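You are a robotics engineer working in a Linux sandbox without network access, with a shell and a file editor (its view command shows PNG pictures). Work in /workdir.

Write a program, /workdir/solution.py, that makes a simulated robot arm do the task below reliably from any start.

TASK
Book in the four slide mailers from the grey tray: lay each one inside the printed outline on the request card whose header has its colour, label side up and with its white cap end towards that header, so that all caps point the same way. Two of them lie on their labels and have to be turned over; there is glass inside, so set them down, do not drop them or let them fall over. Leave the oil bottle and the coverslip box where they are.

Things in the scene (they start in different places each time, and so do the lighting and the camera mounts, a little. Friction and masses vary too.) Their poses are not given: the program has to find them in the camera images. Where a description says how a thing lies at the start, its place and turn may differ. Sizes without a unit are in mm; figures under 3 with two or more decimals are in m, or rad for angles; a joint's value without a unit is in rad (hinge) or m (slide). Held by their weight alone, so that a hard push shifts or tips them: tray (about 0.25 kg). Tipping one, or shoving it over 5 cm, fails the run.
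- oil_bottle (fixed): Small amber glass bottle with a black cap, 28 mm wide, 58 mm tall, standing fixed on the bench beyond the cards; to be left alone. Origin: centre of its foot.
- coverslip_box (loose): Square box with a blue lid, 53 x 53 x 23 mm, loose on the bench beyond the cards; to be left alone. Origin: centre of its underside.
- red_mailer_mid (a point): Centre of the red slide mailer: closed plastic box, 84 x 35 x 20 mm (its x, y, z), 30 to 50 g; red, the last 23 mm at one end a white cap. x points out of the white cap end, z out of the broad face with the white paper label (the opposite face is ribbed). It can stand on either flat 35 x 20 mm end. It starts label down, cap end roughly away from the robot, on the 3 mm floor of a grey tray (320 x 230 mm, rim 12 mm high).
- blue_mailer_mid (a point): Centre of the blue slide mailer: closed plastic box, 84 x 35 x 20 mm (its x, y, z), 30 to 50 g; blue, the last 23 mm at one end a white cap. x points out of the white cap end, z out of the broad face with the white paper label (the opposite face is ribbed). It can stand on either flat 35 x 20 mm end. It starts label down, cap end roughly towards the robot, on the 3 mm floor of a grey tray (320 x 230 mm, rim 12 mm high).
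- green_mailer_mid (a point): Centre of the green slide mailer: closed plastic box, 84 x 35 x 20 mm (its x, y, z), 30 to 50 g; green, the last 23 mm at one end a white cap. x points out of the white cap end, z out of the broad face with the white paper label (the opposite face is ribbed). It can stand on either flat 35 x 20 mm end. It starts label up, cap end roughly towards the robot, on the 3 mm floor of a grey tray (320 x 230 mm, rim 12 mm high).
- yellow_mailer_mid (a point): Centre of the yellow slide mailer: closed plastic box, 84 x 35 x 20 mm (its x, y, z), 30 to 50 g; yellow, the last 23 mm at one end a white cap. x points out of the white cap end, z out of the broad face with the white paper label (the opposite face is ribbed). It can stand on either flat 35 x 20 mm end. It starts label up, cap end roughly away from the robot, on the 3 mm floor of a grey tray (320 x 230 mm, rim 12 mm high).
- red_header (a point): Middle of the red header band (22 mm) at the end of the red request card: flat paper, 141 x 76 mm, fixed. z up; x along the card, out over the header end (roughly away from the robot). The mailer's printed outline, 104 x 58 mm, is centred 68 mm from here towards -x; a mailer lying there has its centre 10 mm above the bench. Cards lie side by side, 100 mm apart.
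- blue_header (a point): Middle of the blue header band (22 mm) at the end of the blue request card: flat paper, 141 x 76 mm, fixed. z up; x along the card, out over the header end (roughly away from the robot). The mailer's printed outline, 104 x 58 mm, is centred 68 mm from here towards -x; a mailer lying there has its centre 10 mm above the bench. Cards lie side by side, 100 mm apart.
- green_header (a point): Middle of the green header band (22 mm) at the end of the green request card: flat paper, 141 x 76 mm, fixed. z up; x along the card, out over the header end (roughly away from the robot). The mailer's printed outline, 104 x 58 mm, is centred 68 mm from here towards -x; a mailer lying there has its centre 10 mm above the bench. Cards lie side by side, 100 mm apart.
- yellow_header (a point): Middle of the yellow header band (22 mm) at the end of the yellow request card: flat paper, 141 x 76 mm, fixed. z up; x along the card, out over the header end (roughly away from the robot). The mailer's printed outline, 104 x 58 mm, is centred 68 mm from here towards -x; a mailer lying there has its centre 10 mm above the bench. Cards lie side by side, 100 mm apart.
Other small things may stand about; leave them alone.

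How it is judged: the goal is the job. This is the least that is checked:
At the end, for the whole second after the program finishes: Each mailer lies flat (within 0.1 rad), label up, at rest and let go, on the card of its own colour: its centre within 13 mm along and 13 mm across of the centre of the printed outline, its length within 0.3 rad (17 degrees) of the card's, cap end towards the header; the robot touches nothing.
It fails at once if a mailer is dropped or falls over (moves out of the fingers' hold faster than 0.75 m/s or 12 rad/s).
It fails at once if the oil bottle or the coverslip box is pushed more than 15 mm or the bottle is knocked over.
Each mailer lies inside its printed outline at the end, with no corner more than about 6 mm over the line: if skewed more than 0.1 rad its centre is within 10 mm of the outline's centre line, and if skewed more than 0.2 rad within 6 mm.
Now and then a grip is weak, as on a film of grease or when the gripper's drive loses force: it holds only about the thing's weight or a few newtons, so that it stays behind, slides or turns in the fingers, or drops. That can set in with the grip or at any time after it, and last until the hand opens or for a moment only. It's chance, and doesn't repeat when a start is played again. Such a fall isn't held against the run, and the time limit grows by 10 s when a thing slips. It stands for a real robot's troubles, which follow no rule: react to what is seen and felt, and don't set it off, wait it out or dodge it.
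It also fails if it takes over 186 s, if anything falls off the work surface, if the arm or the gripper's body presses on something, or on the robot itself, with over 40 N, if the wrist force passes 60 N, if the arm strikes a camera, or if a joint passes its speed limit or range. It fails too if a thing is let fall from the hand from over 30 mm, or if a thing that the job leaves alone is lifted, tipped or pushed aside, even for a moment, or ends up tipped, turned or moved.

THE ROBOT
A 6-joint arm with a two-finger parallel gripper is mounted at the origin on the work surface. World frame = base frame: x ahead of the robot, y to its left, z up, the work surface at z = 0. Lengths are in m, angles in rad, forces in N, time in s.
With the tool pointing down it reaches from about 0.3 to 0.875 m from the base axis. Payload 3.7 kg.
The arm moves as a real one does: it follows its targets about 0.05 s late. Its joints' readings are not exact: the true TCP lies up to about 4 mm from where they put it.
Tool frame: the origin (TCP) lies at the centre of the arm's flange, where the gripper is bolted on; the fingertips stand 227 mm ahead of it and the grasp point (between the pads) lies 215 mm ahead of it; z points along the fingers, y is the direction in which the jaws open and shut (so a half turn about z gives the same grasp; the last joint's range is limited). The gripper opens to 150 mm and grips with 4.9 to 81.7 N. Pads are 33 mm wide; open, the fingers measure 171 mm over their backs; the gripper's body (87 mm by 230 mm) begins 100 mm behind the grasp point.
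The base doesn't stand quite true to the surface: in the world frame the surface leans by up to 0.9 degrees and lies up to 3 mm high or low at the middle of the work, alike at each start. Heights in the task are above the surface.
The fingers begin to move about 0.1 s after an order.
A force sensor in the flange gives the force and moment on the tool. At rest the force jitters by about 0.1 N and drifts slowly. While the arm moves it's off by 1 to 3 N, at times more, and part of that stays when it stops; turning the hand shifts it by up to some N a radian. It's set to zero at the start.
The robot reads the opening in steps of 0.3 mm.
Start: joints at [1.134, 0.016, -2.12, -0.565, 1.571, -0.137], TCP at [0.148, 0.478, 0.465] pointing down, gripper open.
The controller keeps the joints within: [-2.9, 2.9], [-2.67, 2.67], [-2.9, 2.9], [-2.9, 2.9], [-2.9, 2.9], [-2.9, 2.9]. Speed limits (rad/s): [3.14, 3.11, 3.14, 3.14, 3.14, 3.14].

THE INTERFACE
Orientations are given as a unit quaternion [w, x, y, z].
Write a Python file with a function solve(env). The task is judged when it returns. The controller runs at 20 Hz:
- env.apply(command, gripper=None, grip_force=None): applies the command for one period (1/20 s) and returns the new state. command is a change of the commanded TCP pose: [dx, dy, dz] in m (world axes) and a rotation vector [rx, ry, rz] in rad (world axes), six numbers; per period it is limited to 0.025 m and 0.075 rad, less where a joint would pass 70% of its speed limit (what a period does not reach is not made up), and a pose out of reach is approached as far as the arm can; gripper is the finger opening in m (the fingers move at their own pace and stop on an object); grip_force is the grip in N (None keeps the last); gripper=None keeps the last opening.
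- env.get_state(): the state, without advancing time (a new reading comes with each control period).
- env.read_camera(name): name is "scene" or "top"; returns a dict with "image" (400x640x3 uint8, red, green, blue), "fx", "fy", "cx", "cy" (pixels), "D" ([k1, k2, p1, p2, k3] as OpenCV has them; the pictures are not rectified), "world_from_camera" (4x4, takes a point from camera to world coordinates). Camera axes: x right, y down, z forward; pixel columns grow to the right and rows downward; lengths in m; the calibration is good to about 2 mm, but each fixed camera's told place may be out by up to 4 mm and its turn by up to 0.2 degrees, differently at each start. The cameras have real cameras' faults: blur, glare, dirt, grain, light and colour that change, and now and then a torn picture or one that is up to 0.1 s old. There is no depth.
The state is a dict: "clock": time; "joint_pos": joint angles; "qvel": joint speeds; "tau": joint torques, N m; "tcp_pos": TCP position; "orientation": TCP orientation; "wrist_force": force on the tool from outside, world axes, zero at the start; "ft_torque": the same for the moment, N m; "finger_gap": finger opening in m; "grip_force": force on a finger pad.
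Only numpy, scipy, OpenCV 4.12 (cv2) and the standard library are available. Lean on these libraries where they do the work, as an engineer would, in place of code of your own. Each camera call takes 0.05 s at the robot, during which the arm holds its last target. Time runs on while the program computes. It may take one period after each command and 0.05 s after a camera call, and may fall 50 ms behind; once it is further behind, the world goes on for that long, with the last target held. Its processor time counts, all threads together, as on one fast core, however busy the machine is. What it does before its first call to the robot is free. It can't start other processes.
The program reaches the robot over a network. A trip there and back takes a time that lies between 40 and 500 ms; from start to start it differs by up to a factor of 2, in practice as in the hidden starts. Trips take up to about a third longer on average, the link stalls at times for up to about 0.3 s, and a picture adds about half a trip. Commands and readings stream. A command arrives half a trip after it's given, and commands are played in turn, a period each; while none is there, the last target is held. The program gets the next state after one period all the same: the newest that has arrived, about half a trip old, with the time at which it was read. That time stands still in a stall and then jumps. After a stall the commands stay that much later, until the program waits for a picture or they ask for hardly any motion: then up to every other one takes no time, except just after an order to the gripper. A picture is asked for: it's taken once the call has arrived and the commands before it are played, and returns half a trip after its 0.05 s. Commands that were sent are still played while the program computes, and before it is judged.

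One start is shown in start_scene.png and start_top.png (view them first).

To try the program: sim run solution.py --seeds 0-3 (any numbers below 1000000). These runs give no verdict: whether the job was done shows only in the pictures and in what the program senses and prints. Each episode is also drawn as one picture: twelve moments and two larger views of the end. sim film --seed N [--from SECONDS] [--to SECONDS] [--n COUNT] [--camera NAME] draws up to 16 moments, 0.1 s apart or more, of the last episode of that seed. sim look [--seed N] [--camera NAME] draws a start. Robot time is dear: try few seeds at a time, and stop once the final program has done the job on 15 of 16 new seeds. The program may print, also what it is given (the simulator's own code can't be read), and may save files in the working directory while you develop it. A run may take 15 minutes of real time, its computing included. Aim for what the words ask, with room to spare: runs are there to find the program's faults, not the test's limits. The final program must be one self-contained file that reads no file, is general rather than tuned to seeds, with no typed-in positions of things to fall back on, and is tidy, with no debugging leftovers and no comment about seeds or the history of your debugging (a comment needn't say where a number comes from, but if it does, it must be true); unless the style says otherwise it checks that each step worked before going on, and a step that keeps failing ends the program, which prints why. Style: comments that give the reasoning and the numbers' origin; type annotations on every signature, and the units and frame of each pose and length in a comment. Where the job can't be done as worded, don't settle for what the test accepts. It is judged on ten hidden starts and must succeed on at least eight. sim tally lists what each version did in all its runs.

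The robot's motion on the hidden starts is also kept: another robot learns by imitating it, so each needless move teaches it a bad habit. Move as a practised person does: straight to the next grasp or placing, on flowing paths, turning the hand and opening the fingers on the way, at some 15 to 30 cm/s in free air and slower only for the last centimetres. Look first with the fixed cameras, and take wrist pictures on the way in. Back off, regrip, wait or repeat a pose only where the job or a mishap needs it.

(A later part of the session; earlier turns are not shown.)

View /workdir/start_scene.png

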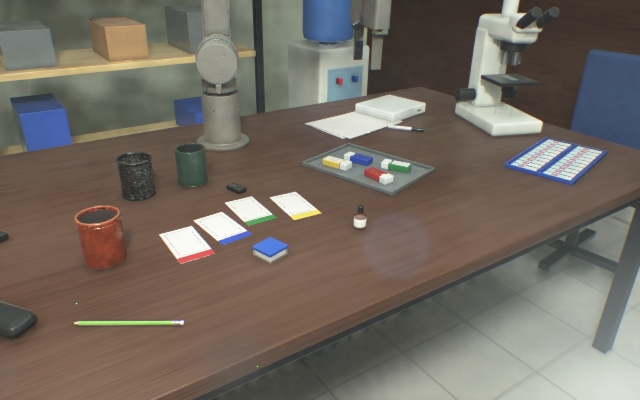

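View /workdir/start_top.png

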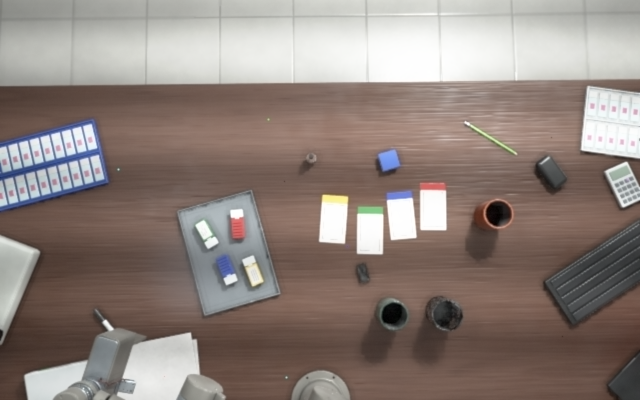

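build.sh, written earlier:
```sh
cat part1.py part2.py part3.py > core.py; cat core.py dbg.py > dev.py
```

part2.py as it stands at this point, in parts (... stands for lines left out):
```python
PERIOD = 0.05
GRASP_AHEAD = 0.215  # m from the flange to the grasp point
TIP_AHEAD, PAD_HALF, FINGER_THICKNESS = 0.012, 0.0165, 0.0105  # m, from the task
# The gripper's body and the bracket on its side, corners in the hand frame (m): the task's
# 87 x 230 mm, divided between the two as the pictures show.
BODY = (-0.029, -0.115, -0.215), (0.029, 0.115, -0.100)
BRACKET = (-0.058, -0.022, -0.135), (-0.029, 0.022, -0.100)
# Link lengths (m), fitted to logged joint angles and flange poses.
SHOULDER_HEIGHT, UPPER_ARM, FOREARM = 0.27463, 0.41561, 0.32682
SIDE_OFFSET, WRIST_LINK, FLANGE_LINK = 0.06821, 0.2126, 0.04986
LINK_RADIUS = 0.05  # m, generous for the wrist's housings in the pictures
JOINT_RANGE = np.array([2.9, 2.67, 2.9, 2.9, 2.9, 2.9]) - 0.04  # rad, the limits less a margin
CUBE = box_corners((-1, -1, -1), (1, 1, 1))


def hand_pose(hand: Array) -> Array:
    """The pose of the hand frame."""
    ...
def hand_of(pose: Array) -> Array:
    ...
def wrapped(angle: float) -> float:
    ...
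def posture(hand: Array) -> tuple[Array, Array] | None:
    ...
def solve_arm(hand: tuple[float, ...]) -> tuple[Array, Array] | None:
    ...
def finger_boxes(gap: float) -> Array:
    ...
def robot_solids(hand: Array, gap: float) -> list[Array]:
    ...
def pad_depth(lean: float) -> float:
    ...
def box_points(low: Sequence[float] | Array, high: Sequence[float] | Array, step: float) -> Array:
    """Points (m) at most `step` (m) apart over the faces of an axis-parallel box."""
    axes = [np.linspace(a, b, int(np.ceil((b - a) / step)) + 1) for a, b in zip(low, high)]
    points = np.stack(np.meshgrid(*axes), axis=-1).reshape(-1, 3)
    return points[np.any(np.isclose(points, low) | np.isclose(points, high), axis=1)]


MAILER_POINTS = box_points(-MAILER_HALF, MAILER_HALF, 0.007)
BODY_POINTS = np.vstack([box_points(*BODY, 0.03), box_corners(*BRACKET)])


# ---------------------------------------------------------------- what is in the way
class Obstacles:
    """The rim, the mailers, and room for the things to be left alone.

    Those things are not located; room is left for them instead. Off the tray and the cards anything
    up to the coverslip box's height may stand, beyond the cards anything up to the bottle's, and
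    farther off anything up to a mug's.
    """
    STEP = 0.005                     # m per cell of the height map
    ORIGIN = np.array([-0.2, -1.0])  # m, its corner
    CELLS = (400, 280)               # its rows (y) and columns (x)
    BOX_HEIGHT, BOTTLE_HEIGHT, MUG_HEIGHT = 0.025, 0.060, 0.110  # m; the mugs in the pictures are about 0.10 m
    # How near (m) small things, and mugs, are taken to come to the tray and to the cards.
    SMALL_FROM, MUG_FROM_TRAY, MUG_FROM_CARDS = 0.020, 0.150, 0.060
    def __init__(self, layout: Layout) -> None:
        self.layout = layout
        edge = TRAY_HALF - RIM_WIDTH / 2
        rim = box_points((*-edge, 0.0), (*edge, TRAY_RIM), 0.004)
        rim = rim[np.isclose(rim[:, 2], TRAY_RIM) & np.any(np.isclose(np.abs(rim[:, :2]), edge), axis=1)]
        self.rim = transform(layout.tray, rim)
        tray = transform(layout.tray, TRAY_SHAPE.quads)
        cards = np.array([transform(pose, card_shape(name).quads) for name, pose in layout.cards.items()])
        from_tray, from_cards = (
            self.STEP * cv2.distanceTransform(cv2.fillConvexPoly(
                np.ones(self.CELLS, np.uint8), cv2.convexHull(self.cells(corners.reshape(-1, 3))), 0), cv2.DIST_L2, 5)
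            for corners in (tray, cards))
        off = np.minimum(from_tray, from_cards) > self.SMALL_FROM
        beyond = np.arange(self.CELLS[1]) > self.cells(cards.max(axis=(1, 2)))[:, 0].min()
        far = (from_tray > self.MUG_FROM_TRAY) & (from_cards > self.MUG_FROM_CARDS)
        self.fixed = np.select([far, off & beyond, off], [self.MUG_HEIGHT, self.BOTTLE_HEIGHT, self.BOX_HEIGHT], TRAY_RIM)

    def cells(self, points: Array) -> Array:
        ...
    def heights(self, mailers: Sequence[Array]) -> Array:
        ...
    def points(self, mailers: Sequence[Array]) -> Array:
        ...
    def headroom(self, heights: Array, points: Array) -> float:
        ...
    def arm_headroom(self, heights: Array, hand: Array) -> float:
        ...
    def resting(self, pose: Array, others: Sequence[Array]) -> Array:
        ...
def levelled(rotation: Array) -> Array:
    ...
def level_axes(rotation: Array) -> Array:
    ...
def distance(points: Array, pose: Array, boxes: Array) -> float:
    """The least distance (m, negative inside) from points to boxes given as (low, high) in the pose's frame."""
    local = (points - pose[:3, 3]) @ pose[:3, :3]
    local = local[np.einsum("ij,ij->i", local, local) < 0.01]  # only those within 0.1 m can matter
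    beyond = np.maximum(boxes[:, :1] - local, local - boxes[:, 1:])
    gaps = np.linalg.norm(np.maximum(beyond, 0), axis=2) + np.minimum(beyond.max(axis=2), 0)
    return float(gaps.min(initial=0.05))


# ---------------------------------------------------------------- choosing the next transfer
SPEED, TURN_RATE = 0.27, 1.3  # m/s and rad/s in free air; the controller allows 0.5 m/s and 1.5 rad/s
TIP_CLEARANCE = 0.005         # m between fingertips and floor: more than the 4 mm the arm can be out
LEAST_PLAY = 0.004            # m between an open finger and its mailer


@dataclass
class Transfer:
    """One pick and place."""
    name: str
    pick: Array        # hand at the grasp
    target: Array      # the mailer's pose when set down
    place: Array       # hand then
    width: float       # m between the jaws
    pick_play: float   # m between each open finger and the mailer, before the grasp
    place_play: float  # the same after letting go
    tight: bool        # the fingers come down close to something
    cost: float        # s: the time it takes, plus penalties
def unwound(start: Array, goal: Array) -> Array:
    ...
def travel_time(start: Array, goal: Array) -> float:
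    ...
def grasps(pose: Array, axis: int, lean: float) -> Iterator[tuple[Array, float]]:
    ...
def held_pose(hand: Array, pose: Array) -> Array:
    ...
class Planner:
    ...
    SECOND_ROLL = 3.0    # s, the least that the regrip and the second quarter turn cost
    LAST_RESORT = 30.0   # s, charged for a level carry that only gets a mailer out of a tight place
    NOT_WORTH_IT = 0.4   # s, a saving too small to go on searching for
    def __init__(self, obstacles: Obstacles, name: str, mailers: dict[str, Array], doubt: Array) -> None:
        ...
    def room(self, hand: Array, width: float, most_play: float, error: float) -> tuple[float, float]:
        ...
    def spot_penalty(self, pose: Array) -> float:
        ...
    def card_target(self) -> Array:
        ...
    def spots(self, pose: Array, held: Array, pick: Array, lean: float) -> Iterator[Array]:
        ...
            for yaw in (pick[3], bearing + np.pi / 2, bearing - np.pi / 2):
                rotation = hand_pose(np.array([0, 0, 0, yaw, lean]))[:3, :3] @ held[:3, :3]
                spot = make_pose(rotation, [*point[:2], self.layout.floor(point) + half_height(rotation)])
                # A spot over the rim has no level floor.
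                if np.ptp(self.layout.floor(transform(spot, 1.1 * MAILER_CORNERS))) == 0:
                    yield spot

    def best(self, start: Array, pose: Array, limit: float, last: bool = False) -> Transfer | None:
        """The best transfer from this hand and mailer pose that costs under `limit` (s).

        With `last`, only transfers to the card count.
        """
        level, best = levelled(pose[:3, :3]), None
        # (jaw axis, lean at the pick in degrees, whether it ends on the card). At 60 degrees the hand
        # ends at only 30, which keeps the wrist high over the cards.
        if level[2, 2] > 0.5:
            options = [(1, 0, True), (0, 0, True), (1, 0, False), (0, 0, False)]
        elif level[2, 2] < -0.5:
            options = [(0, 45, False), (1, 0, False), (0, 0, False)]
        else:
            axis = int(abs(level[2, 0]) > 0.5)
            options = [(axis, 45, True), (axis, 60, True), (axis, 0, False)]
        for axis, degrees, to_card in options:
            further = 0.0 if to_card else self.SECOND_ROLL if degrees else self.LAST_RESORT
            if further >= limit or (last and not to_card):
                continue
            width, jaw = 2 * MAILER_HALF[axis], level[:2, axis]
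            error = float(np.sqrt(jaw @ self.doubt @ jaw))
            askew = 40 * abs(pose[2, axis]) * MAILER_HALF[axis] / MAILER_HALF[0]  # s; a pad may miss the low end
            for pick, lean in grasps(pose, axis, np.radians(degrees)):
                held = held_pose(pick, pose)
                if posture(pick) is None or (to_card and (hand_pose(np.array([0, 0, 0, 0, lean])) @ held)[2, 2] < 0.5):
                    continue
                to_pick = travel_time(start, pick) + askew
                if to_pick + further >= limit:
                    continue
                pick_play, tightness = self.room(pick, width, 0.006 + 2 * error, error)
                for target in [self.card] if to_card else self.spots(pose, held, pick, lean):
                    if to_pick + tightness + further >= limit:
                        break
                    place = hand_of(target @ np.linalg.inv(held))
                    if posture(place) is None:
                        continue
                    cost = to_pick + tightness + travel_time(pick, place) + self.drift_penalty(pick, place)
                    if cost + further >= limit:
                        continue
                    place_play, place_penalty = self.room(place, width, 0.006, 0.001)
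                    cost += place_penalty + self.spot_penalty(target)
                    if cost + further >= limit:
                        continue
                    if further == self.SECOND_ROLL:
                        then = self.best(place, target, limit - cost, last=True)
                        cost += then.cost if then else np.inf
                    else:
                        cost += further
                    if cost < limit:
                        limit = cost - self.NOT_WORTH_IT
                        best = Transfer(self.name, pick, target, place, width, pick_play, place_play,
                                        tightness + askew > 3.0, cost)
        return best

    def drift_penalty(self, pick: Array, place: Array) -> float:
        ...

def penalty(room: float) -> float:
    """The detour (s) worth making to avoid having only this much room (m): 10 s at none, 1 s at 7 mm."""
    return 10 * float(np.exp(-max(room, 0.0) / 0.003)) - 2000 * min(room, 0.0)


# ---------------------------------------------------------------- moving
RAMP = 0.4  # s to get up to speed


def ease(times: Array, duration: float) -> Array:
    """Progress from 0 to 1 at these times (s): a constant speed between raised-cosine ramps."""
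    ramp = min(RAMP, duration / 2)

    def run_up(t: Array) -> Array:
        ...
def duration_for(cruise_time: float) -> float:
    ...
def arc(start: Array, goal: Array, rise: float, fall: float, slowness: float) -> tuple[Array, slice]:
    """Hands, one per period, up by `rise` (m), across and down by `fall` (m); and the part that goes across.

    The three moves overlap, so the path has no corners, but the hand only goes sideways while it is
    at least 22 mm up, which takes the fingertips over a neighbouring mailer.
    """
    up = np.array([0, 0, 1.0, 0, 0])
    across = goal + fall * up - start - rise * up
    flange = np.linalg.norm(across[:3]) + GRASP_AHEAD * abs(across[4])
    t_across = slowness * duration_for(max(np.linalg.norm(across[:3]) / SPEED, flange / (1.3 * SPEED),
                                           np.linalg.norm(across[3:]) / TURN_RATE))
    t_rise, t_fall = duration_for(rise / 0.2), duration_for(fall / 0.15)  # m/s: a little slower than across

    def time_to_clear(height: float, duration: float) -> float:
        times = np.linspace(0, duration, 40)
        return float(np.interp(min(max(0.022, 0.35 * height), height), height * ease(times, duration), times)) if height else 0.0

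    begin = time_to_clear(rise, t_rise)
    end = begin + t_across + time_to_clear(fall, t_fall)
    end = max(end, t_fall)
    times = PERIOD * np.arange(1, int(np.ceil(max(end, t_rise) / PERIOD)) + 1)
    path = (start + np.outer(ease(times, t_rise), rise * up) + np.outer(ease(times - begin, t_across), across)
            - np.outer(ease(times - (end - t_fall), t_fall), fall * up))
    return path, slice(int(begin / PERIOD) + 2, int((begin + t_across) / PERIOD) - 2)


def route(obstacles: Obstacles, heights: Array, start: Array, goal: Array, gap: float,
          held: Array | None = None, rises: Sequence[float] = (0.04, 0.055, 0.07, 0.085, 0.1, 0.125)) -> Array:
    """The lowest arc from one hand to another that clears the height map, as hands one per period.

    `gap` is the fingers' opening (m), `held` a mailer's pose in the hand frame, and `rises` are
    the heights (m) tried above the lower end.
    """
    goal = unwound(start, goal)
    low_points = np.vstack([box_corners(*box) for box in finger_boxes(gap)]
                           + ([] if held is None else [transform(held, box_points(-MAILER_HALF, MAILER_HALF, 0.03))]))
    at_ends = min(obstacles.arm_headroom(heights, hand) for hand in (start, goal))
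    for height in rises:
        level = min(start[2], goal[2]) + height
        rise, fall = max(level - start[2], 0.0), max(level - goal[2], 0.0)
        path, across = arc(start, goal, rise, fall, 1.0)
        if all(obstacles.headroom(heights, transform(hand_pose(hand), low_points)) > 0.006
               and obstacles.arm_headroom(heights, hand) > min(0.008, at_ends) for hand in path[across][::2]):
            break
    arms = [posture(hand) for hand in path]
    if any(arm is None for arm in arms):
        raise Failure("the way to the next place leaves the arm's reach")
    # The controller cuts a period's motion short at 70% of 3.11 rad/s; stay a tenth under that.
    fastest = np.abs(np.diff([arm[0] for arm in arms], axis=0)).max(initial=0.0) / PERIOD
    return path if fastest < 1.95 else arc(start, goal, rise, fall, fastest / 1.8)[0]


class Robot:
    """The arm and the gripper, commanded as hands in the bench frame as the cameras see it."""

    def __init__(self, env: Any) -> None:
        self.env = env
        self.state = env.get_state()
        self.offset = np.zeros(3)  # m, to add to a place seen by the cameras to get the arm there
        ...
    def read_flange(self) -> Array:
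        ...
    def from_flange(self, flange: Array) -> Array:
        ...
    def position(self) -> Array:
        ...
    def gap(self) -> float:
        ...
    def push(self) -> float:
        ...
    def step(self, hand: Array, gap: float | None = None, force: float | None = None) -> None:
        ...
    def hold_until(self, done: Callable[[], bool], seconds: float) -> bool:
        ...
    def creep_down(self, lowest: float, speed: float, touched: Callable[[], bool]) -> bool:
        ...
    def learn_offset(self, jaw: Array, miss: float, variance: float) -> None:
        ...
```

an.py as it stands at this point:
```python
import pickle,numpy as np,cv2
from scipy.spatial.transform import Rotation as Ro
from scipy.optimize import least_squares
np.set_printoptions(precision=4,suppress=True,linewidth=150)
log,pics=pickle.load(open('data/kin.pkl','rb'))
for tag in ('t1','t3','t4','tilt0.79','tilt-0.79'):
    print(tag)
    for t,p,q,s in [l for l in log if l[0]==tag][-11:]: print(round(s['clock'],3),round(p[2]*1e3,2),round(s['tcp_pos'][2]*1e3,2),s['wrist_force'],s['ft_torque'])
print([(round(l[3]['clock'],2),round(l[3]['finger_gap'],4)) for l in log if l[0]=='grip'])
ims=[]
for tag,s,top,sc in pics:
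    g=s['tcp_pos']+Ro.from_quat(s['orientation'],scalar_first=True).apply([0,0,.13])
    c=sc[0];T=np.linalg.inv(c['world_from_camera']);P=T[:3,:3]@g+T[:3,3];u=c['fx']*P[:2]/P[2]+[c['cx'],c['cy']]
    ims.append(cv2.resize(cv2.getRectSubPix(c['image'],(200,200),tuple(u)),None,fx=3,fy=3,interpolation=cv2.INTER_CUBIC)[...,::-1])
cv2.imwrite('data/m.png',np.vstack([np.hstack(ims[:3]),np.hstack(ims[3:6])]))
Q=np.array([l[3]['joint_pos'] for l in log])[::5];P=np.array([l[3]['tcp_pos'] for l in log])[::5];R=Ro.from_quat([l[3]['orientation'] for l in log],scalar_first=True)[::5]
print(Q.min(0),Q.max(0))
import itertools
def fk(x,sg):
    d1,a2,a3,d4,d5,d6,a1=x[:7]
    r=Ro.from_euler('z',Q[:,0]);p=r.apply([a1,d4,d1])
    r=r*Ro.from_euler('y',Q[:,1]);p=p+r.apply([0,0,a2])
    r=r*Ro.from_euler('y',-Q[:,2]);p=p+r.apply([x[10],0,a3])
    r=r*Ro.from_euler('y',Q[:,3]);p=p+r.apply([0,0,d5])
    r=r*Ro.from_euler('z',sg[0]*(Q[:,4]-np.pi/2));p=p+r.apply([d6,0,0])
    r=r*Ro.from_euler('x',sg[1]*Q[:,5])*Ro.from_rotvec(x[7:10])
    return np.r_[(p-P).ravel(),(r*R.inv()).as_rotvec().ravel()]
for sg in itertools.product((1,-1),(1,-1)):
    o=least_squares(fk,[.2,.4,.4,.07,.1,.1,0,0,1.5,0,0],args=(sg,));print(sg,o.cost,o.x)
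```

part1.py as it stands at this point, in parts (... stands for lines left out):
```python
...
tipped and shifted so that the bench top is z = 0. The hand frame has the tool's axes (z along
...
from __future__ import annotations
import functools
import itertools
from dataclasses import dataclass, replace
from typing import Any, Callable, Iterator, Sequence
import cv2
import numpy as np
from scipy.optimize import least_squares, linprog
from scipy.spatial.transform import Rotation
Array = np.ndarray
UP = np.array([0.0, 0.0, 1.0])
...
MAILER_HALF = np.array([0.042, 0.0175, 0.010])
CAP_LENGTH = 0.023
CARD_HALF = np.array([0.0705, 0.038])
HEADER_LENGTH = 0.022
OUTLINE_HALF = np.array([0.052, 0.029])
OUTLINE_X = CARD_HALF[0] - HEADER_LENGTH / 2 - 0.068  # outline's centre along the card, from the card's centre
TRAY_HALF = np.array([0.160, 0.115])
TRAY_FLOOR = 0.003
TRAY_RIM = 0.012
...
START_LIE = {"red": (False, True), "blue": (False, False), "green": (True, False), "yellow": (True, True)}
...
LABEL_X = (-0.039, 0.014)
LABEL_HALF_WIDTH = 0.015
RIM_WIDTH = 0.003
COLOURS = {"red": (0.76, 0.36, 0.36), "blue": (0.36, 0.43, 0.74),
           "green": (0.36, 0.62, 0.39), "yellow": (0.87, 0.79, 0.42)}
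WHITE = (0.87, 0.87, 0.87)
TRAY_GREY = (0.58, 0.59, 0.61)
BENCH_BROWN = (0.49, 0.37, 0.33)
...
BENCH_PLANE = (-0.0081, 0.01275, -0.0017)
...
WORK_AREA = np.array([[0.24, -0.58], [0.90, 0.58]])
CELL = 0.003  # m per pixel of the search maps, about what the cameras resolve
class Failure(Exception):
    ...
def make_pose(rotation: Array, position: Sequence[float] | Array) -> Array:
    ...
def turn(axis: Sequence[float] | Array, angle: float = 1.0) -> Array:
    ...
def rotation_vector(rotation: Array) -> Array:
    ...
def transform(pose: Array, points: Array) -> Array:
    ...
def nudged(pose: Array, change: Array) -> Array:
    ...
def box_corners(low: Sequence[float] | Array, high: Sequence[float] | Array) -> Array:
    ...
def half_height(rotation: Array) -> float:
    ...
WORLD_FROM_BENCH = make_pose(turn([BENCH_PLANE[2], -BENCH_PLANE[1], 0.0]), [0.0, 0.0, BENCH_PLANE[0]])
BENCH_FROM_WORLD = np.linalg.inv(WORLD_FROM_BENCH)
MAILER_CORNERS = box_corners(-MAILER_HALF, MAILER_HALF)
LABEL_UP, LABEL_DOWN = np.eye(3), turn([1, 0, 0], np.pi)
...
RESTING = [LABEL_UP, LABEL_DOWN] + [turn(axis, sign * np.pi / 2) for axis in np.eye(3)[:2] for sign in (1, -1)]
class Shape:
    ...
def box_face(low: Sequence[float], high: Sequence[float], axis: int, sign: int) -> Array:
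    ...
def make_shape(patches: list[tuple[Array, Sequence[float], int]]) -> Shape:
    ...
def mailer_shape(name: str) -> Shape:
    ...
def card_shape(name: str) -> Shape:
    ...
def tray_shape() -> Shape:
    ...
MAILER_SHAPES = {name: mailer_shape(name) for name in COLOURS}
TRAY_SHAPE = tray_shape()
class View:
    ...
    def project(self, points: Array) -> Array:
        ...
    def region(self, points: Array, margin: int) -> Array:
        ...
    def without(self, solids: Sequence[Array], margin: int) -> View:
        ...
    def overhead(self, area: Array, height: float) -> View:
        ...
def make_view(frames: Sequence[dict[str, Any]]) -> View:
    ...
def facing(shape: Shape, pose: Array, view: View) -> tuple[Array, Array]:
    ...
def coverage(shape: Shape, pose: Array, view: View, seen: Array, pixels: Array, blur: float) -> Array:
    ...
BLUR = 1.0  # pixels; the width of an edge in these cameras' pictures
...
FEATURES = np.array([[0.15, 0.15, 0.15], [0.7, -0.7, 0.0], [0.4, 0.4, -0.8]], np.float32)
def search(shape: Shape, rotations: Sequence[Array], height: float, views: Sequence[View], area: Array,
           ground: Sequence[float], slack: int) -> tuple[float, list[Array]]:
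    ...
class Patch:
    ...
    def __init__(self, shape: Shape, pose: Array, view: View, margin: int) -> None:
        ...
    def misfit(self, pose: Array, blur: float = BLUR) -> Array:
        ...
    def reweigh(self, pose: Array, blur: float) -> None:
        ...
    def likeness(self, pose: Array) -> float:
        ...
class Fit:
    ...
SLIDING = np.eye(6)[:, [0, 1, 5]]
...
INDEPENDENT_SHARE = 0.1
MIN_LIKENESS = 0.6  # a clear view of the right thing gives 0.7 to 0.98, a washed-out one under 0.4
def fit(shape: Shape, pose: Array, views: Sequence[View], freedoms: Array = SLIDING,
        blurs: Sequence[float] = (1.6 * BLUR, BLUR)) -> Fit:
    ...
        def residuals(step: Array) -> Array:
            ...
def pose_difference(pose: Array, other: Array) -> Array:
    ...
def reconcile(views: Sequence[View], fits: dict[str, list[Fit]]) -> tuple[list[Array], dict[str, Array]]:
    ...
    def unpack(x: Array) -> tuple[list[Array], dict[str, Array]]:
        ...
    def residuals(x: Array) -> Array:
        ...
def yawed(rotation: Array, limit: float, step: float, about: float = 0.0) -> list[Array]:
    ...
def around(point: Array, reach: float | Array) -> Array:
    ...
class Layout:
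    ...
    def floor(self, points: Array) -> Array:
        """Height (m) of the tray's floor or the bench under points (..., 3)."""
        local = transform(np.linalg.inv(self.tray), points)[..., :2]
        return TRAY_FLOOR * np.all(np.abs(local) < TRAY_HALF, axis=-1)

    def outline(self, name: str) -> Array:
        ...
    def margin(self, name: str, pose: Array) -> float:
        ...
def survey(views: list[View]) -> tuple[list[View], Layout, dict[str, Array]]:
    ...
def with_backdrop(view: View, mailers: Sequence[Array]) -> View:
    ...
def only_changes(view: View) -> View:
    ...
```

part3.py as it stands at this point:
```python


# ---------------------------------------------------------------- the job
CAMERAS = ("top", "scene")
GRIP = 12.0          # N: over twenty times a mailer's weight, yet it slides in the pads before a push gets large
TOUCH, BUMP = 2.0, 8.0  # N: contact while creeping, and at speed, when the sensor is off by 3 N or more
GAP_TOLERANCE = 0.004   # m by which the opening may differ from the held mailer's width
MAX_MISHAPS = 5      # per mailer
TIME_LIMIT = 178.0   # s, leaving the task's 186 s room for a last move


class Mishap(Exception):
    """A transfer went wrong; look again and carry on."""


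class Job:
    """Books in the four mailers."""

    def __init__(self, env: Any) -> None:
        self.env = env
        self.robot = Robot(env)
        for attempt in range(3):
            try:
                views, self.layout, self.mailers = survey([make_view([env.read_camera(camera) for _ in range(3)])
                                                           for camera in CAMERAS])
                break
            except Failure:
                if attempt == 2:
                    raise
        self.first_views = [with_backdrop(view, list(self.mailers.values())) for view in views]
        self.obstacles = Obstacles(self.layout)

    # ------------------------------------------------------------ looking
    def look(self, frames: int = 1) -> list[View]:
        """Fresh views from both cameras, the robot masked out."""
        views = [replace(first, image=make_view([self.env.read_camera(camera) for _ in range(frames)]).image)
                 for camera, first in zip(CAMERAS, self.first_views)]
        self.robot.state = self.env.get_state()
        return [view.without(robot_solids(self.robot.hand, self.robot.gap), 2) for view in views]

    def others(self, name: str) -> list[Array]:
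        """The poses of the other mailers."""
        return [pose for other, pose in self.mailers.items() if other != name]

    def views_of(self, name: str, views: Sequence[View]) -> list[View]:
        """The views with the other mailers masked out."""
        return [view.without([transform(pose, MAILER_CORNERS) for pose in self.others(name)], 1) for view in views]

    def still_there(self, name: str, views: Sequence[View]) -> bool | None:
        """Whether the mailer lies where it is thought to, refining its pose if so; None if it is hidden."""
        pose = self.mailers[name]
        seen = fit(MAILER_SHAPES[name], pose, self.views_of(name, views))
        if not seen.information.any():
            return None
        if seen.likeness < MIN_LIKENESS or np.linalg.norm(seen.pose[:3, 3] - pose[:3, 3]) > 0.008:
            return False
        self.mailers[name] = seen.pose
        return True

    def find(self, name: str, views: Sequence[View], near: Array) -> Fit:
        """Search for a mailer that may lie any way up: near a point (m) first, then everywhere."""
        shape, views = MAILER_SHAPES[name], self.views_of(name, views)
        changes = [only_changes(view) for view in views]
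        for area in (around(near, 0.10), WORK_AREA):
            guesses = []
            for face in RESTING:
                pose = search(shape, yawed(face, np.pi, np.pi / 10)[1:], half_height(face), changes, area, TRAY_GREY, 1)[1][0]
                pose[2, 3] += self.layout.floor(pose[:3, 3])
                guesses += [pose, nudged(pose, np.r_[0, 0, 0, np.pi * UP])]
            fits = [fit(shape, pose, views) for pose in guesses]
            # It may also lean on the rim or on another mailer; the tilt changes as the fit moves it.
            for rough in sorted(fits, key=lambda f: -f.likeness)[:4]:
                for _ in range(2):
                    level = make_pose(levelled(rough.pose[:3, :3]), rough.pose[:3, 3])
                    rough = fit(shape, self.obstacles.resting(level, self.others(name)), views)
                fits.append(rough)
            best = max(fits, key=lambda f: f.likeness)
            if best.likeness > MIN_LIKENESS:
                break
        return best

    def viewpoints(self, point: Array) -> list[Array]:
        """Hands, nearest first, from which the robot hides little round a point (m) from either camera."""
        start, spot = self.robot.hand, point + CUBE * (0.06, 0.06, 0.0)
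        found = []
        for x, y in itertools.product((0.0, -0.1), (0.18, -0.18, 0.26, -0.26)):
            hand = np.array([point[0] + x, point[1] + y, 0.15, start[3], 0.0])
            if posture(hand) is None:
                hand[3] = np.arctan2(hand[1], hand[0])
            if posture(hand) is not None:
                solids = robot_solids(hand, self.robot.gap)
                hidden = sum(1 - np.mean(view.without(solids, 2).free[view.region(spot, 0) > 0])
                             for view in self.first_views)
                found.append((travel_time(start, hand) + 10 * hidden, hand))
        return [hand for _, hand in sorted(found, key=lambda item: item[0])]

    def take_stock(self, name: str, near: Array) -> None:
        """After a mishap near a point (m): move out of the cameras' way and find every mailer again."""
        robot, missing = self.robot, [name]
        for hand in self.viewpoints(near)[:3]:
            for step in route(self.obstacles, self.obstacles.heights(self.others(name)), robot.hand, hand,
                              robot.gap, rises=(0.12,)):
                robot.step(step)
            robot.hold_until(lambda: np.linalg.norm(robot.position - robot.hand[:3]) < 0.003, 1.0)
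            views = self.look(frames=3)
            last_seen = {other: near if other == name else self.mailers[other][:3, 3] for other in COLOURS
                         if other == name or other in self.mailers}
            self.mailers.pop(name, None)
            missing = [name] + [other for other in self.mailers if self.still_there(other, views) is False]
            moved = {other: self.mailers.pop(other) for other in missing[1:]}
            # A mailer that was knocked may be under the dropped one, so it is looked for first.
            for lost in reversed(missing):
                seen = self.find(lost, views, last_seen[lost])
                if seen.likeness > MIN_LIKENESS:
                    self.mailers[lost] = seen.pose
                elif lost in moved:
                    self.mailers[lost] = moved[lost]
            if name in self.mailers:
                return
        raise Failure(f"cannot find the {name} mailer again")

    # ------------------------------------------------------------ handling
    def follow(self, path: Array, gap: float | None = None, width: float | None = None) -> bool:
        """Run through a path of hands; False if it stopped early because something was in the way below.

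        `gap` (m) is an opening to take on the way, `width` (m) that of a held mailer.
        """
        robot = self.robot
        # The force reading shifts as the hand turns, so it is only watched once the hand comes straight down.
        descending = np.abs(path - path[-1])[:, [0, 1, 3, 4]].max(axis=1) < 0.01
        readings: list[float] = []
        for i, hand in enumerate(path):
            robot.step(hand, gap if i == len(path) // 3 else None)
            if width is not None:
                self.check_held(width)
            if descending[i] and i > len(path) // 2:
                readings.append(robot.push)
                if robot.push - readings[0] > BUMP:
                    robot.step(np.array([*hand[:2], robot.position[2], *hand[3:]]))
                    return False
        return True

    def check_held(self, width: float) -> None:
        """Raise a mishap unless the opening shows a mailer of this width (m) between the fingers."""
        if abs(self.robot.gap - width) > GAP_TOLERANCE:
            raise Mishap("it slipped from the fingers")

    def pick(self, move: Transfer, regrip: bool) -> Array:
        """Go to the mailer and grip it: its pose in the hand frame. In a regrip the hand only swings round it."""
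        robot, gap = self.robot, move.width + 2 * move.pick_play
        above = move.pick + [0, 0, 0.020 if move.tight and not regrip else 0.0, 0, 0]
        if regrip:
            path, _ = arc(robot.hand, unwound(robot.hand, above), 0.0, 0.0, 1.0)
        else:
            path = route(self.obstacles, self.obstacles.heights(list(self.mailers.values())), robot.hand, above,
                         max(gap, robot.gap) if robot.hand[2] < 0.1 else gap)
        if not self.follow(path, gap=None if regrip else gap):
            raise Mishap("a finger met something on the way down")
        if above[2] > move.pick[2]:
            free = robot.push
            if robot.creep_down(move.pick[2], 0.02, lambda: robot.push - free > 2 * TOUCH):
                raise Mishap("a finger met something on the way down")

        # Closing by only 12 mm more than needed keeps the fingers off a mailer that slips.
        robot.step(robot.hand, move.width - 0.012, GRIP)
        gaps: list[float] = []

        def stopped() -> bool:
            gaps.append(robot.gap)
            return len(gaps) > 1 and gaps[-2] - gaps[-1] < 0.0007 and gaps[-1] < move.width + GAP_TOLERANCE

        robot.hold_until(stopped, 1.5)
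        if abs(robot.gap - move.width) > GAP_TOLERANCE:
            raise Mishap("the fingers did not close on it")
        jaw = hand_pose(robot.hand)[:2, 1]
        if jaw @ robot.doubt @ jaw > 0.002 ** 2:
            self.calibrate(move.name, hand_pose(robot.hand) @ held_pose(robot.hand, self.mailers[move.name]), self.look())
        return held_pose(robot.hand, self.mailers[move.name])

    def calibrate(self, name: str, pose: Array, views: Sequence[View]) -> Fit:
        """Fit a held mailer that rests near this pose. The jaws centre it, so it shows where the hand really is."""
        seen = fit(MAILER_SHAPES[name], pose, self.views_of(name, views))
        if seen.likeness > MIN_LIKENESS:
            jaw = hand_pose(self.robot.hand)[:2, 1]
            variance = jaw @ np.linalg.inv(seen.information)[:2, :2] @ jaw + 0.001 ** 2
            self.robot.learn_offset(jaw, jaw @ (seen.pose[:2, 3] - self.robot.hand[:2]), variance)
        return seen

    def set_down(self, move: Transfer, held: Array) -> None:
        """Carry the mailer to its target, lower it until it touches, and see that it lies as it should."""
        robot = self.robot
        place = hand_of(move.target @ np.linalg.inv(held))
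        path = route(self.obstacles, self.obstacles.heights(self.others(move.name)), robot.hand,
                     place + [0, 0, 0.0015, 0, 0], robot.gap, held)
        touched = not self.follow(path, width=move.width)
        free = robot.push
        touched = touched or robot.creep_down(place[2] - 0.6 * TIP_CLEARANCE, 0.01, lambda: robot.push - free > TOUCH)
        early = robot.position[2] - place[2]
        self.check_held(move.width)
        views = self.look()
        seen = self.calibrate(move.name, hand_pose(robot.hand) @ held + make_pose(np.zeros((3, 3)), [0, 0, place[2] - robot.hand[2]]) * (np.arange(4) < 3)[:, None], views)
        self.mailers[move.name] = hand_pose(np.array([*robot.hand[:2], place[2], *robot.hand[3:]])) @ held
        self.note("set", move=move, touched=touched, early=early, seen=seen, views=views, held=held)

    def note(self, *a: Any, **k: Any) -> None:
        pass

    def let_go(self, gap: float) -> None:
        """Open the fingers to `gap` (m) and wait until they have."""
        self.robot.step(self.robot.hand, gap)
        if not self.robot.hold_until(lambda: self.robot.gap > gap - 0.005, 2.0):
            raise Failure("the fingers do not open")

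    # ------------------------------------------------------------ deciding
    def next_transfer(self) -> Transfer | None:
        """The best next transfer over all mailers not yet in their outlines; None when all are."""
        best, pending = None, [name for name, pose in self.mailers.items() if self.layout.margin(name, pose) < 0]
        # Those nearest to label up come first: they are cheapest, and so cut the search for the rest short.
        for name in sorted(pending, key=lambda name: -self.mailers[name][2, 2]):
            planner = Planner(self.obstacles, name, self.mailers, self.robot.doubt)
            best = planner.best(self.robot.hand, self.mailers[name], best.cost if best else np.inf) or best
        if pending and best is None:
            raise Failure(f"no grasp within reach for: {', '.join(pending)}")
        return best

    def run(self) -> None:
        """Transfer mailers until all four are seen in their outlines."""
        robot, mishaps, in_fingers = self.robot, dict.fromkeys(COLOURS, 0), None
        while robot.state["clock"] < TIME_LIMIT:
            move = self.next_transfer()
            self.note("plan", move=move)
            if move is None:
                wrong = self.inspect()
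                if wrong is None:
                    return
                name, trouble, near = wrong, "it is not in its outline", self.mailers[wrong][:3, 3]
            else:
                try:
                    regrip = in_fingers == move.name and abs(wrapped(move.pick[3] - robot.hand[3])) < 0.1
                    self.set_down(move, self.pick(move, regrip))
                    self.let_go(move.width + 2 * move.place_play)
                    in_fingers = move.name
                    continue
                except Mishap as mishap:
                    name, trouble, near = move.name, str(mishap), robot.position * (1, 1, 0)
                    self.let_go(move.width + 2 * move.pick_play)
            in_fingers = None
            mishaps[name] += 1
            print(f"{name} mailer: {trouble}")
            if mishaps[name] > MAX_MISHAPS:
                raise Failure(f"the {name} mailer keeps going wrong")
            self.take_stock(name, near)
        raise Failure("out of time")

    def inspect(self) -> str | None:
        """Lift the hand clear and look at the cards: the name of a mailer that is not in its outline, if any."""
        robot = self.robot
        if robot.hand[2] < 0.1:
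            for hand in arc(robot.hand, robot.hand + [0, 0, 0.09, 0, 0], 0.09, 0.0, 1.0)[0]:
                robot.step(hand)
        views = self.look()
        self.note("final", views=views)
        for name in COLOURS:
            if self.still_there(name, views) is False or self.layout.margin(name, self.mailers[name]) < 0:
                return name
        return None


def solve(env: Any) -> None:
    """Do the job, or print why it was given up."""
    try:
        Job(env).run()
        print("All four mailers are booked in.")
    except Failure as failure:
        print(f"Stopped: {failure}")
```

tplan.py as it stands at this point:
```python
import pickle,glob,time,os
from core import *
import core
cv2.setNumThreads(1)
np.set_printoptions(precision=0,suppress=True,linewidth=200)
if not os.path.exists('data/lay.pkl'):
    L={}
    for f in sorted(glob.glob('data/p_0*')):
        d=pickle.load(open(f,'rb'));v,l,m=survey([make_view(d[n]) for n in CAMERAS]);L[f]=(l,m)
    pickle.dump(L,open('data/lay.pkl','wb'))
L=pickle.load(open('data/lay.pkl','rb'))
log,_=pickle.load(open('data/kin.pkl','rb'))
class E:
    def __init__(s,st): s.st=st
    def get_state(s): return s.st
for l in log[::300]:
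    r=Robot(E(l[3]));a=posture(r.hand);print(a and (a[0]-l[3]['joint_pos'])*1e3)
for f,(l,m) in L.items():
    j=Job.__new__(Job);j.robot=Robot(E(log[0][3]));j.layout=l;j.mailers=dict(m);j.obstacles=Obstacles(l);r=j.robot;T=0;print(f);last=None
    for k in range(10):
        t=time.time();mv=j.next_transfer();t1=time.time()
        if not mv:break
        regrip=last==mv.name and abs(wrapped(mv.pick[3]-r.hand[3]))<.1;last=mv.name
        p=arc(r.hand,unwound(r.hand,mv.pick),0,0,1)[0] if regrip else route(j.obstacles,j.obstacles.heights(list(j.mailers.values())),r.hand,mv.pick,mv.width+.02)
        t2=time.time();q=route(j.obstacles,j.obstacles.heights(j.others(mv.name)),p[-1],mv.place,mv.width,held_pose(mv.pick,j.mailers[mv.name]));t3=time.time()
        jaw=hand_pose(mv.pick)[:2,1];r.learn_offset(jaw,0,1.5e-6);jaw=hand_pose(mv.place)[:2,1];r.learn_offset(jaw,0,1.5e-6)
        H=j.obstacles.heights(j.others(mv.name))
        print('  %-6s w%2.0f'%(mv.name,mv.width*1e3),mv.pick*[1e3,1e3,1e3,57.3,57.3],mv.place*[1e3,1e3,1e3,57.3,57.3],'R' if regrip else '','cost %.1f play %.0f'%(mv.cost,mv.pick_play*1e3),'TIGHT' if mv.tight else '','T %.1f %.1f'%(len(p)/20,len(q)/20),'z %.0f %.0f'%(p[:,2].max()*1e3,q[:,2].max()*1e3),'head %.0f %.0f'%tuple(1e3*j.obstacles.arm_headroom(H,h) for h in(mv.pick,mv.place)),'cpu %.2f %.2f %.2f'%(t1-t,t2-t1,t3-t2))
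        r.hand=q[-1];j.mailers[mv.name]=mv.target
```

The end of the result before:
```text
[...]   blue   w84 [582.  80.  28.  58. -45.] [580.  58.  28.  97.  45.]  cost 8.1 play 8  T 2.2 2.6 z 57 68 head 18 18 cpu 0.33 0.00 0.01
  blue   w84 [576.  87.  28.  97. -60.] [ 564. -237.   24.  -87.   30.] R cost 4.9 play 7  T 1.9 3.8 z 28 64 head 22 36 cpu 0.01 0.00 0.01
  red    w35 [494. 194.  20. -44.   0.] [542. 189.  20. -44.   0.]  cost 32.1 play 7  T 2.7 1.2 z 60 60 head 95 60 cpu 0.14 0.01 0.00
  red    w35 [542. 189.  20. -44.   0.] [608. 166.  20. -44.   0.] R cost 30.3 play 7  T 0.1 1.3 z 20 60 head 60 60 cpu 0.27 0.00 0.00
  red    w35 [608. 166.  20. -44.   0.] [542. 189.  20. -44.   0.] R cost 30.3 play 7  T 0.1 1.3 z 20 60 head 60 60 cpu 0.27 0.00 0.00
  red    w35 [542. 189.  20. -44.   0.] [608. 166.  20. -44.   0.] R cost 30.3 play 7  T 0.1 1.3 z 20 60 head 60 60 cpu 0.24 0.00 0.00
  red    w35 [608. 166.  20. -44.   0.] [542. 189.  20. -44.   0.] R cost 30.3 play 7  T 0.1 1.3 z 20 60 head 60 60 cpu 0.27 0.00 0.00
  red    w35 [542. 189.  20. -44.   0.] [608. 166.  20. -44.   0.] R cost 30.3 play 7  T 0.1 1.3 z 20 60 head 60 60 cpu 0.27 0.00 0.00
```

```bash
cd /workdir; python3 - <<'E'
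s=open('part2.py').read()
def rep(a,b):
    global s
    assert a in s,a
    s=s.replace(a,b)
rep("LINK_RADIUS = 0.05  # m, generous for the wrist's housings in the pictures","LINK_RADIUS = 0.043  # m, about that of the wrist's housings in the pictures")
rep("to come to the tray and to the cards.","to come to the tray, and to the cards and the way between.")
rep('''        from_tray, from_cards = (''','''        from_tray, from_cards, from_both = (''')
rep("for corners in (tray, cards))","for corners in (tray, cards, np.vstack([tray, *cards])))")
rep("(from_cards > self.MUG_FROM_CARDS)","(from_both > self.MUG_FROM_CARDS)")
rep("options = [(axis, 45, True), (axis, 60, True), (axis, 0, False)]","options = [(axis, 45, True), (axis, 60, True), (axis, 68, True), (axis, 0, False)]")
rep('''At 60 degrees the hand
        # ends at only 30, which keeps''','''A steeper pick
        # ends nearer upright, which keeps''')
rep('''    def best(self, start: Array, pose: Array, limit: float, last: bool = False) -> Transfer | None:''','''    def best(self, start: Array, pose: Array, limit: float, most: float) -> Transfer | None:''')
rep("With `last`, only transfers to the card count.","Only transfers that leave at most `most` (s) to do count: 0, SECOND_ROLL or LAST_RESORT.")
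rep("if further >= limit or (last and not to_card):","if further >= limit or further > most:")
rep("limit - cost, last=True)","limit - cost, 0.0)")
rep('''                                        tightness + askew > 3.0, cost)''','''                                        tightness + askew > 3.0, further, cost)''')
rep('''    cost: float        # s: the''','''    further: float     # s, the least that is left to do after it; 0 if it ends on the card
    cost: float        # s: the''')
a=s.index('def arc(');b=s.index('def route(')
s=s[:a]+'''def pace(start: Array, goal: Array) -> tuple[float, PchipInterpolator]:
    """Time (s) at full speed along the straight line between two hands, and progress against the share of it.

    The speed is set stretch by stretch by whichever limit binds: the grasp point's, the flange's, the
    turning rate or a joint's.
    """
    progress = np.linspace(0, 1, 17)
    hands = start + np.outer(progress, goal - start)
    arms = [posture(hand) for hand in hands]
    if any(arm is None for arm in arms):
        raise Failure("the way to the next place leaves the arm's reach")
    joints, flanges = np.array([arm[0] for arm in arms]), np.array([arm[1][-1] for arm in arms])
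    times = [np.linalg.norm(np.diff(hands[:, :3], axis=0), axis=1) / SPEED,
             np.linalg.norm(np.diff(hands[:, 3:], axis=0), axis=1) / TURN_RATE,
             np.linalg.norm(np.diff(flanges, axis=0), axis=1) / FLANGE_SPEED,
             np.abs(np.diff(joints, axis=0)).max(axis=1) / JOINT_SPEED]
    elapsed = np.r_[0, np.cumsum(np.max(times, axis=0) + 1e-6)]
    return elapsed[-1], PchipInterpolator(elapsed / elapsed[-1], progress)


def arc(start: Array, goal: Array, rise: float, fall: float) -> tuple[Array, slice]:
    """Hands, one per period, up by `rise` (m), across and down by `fall` (m); and the part that goes across.

    The three moves overlap, so the path has no corners, but the hand only goes sideways while it is
    at least 22 mm up, which takes the fingertips over a neighbouring mailer.
    """
    up = np.array([0, 0, 1.0, 0, 0])
    cruise_time, progress = pace(start + rise * up, goal + fall * up)
    t_rise, t_across, t_fall = duration_for(rise / RISE_SPEED), duration_for(cruise_time), duration_for(fall / FALL_SPEED)

    def time_to_clear(height: float, duration: float) -> float:
        times = np.linspace(0, duration, 40)
        return float(np.interp(max(0.022, 0.35 * height), height * ease(times, duration), times))

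    begin = time_to_clear(rise, t_rise)
    end = max(begin + t_across + time_to_clear(fall, t_fall), t_rise, t_fall)
    times = PERIOD * np.arange(1, int(np.ceil(end / PERIOD)) + 1)
    path = (start + np.outer(progress(ease(times - begin, t_across)), goal - start + (fall - rise) * up)
            + np.outer(rise * ease(times, t_rise) - fall * ease(times - (end - t_fall), t_fall), up))
    return path, slice(int(begin / PERIOD) + 2, max(int((begin + t_across) / PERIOD) - 2, 0))


'''+s[b:]
a=s.index('    arms = [posture(hand) for hand in path]');b=s.index('class Robot')
s=s[:a]+"    return path\n\n\n"+s[b:]
rep("arc(start, goal, rise, fall, 1.0)","arc(start, goal, rise, fall)")
rep('''RAMP = 0.4  # s to get up to speed
''','''RAMP = 0.35  # s to get up to speed
RISE_SPEED, FALL_SPEED, FLANGE_SPEED = 0.2, 0.15, 0.33  # m/s
JOINT_SPEED = 1.8  # rad/s; the controller cuts a period's motion short at 70% of 3.11 rad/s
''')
rep("SPEED, TURN_RATE = 0.27, 1.3 ","SPEED, TURN_RATE = 0.28, 1.35 ")
open('part2.py','w').write(s)
s=open('part1.py').read()
rep("from scipy.optimize","from scipy.interpolate import PchipInterpolator\nfrom scipy.optimize")
rep("local = transform(np.linalg.inv(self.tray), points)[..., :2]","local = (points[..., :2] - self.tray[:2, 3]) @ self.tray[:2, :2]")
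open('part1.py','w').write(s)
s=open('part3.py').read()
rep("0.0, 0.0, 1.0)","0.0, 0.0)");rep("0.09, 0.0, 1.0)","0.09, 0.0)")
rep('''            best = planner.best(self.robot.hand, self.mailers[name], best.cost if best else np.inf) or best''',
'''            most = Planner.SECOND_ROLL if name in self.shifted else Planner.LAST_RESORT
            best = planner.best(self.robot.hand, self.mailers[name], best.cost if best else np.inf, most) or best''')
rep('''        self.obstacles = Obstacles(self.layout)
''','''        self.obstacles = Obstacles(self.layout)
        self.shifted: set[str] = set()  # mailers just moved out of a tight place; doing it again would not help
''')
rep('''                    in_fingers = move.name
''','''                    in_fingers = move.name
                    if move.further == Planner.LAST_RESORT:
                        self.shifted.add(move.name)
''')
rep('''            in_fingers = None
            mishaps''','''            in_fingers = None
            self.shifted.discard(name)
            mishaps''')
open('part3.py','w').write(s)
s=open('tplan.py').read()
rep("0,0,1)[0]","0,0)[0]");rep("T=0;","T=0;j.shifted=set(COLOURS);")
rep("        r.hand=q[-1]","""        for w in (p,q):
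            J=np.array([posture(h)[0] for h in w]);F=np.array([posture(h)[1][-1] for h in w]);mx=np.maximum(mx,[np.abs(np.diff(J,axis=0)).max()*2000,np.linalg.norm(np.diff(F,axis=0),axis=1).max()*1e3,np.linalg.norm(np.diff(w[:,3:],axis=0),axis=1).max()*1e3,np.linalg.norm(np.diff(F,2,axis=0),axis=1).max()*4e4])
        r.hand=q[-1]""")
rep("for f,(l,m) in L","mx=np.zeros(4)\nfor f,(l,m) in L");s+="print(mx)\n"
open('tplan.py','w').write(s)
E
sh build.sh; export OMP_NUM_THREADS=1 OPENBLAS_NUM_THREADS=1; python3 tplan.py | tail -n +7 > data/plan.txt; tail -1 data/plan.txt; wc -l data/plan.txt; awk '/^data/{d=$0} /cost/{for(i=1;i<=NF;i++){if($i=="cost")c=$(i+1); if($i=="T"){a=$(i+1);b=$(i+2)}} if(c>10||a>3.8||b>4.2)print d,$0}' data/plan.txt
```

```text
  blue   w84 [664. 290.  28.  89. -45.] [ 561. -238.   25.  -93.   45.] R cost 5.9 play 7  T 1.6 3.8 z 28 110 head 18 15 cpu 0.01 0.00 0.01
89 data/plan.txt
data/p_002.pkl   blue   w84 [433. 343.  28. -81. -45.] [439. 313.  28. -56.  45.]  cost 10.4 play 7  T 3.5 2.2 z 57 68 head 53 46 cpu 0.53 0.01 0.00
data/p_012.pkl   blue   w84 [664. 282.  28.  89. -45.] [664. 260.  28.  89.  45.]  cost 11.4 play 7  T 3.5 2.1 z 87 68 head 18 18 cpu 0.84 0.01 0.01
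Traceback (most recent call last):
  File "/workdir/tplan.py", line 25, in <module>
    p=arc(r.hand,unwound(r.hand,mv.pick),0,0)[0] if regrip else route(j.obstacles,j.obstacles.heights(list(j.mailers.values())),r.hand,mv.pick,mv.width+.02)
                                                                ~~~~~^^^^^^^^^^^^^^^^^^^^^^^^^^^^^^^^^^^^^^^^^^^^^^^^^^^^^^^^^^^^^^^^^^^^^^^^^^^^^^^^^^^^^^^
  File "/workdir/core.py", line 978, in route
    path, across = arc(start, goal, rise, fall)
                   ~~~^^^^^^^^^^^^^^^^^^^^^^^^^
  File "/workdir/core.py", line 949, in arc
    cruise_time, progress = pace(start + rise * up, goal + fall * up)
                            ~~~~^^^^^^^^^^^^^^^^^^^^^^^^^^^^^^^^^^^^^
  File "/workdir/core.py", line 932, in pace
    raise Failure("the way to the next place leaves the arm's reach")
core.Failure: the way to the next place leaves the arm's reach
```

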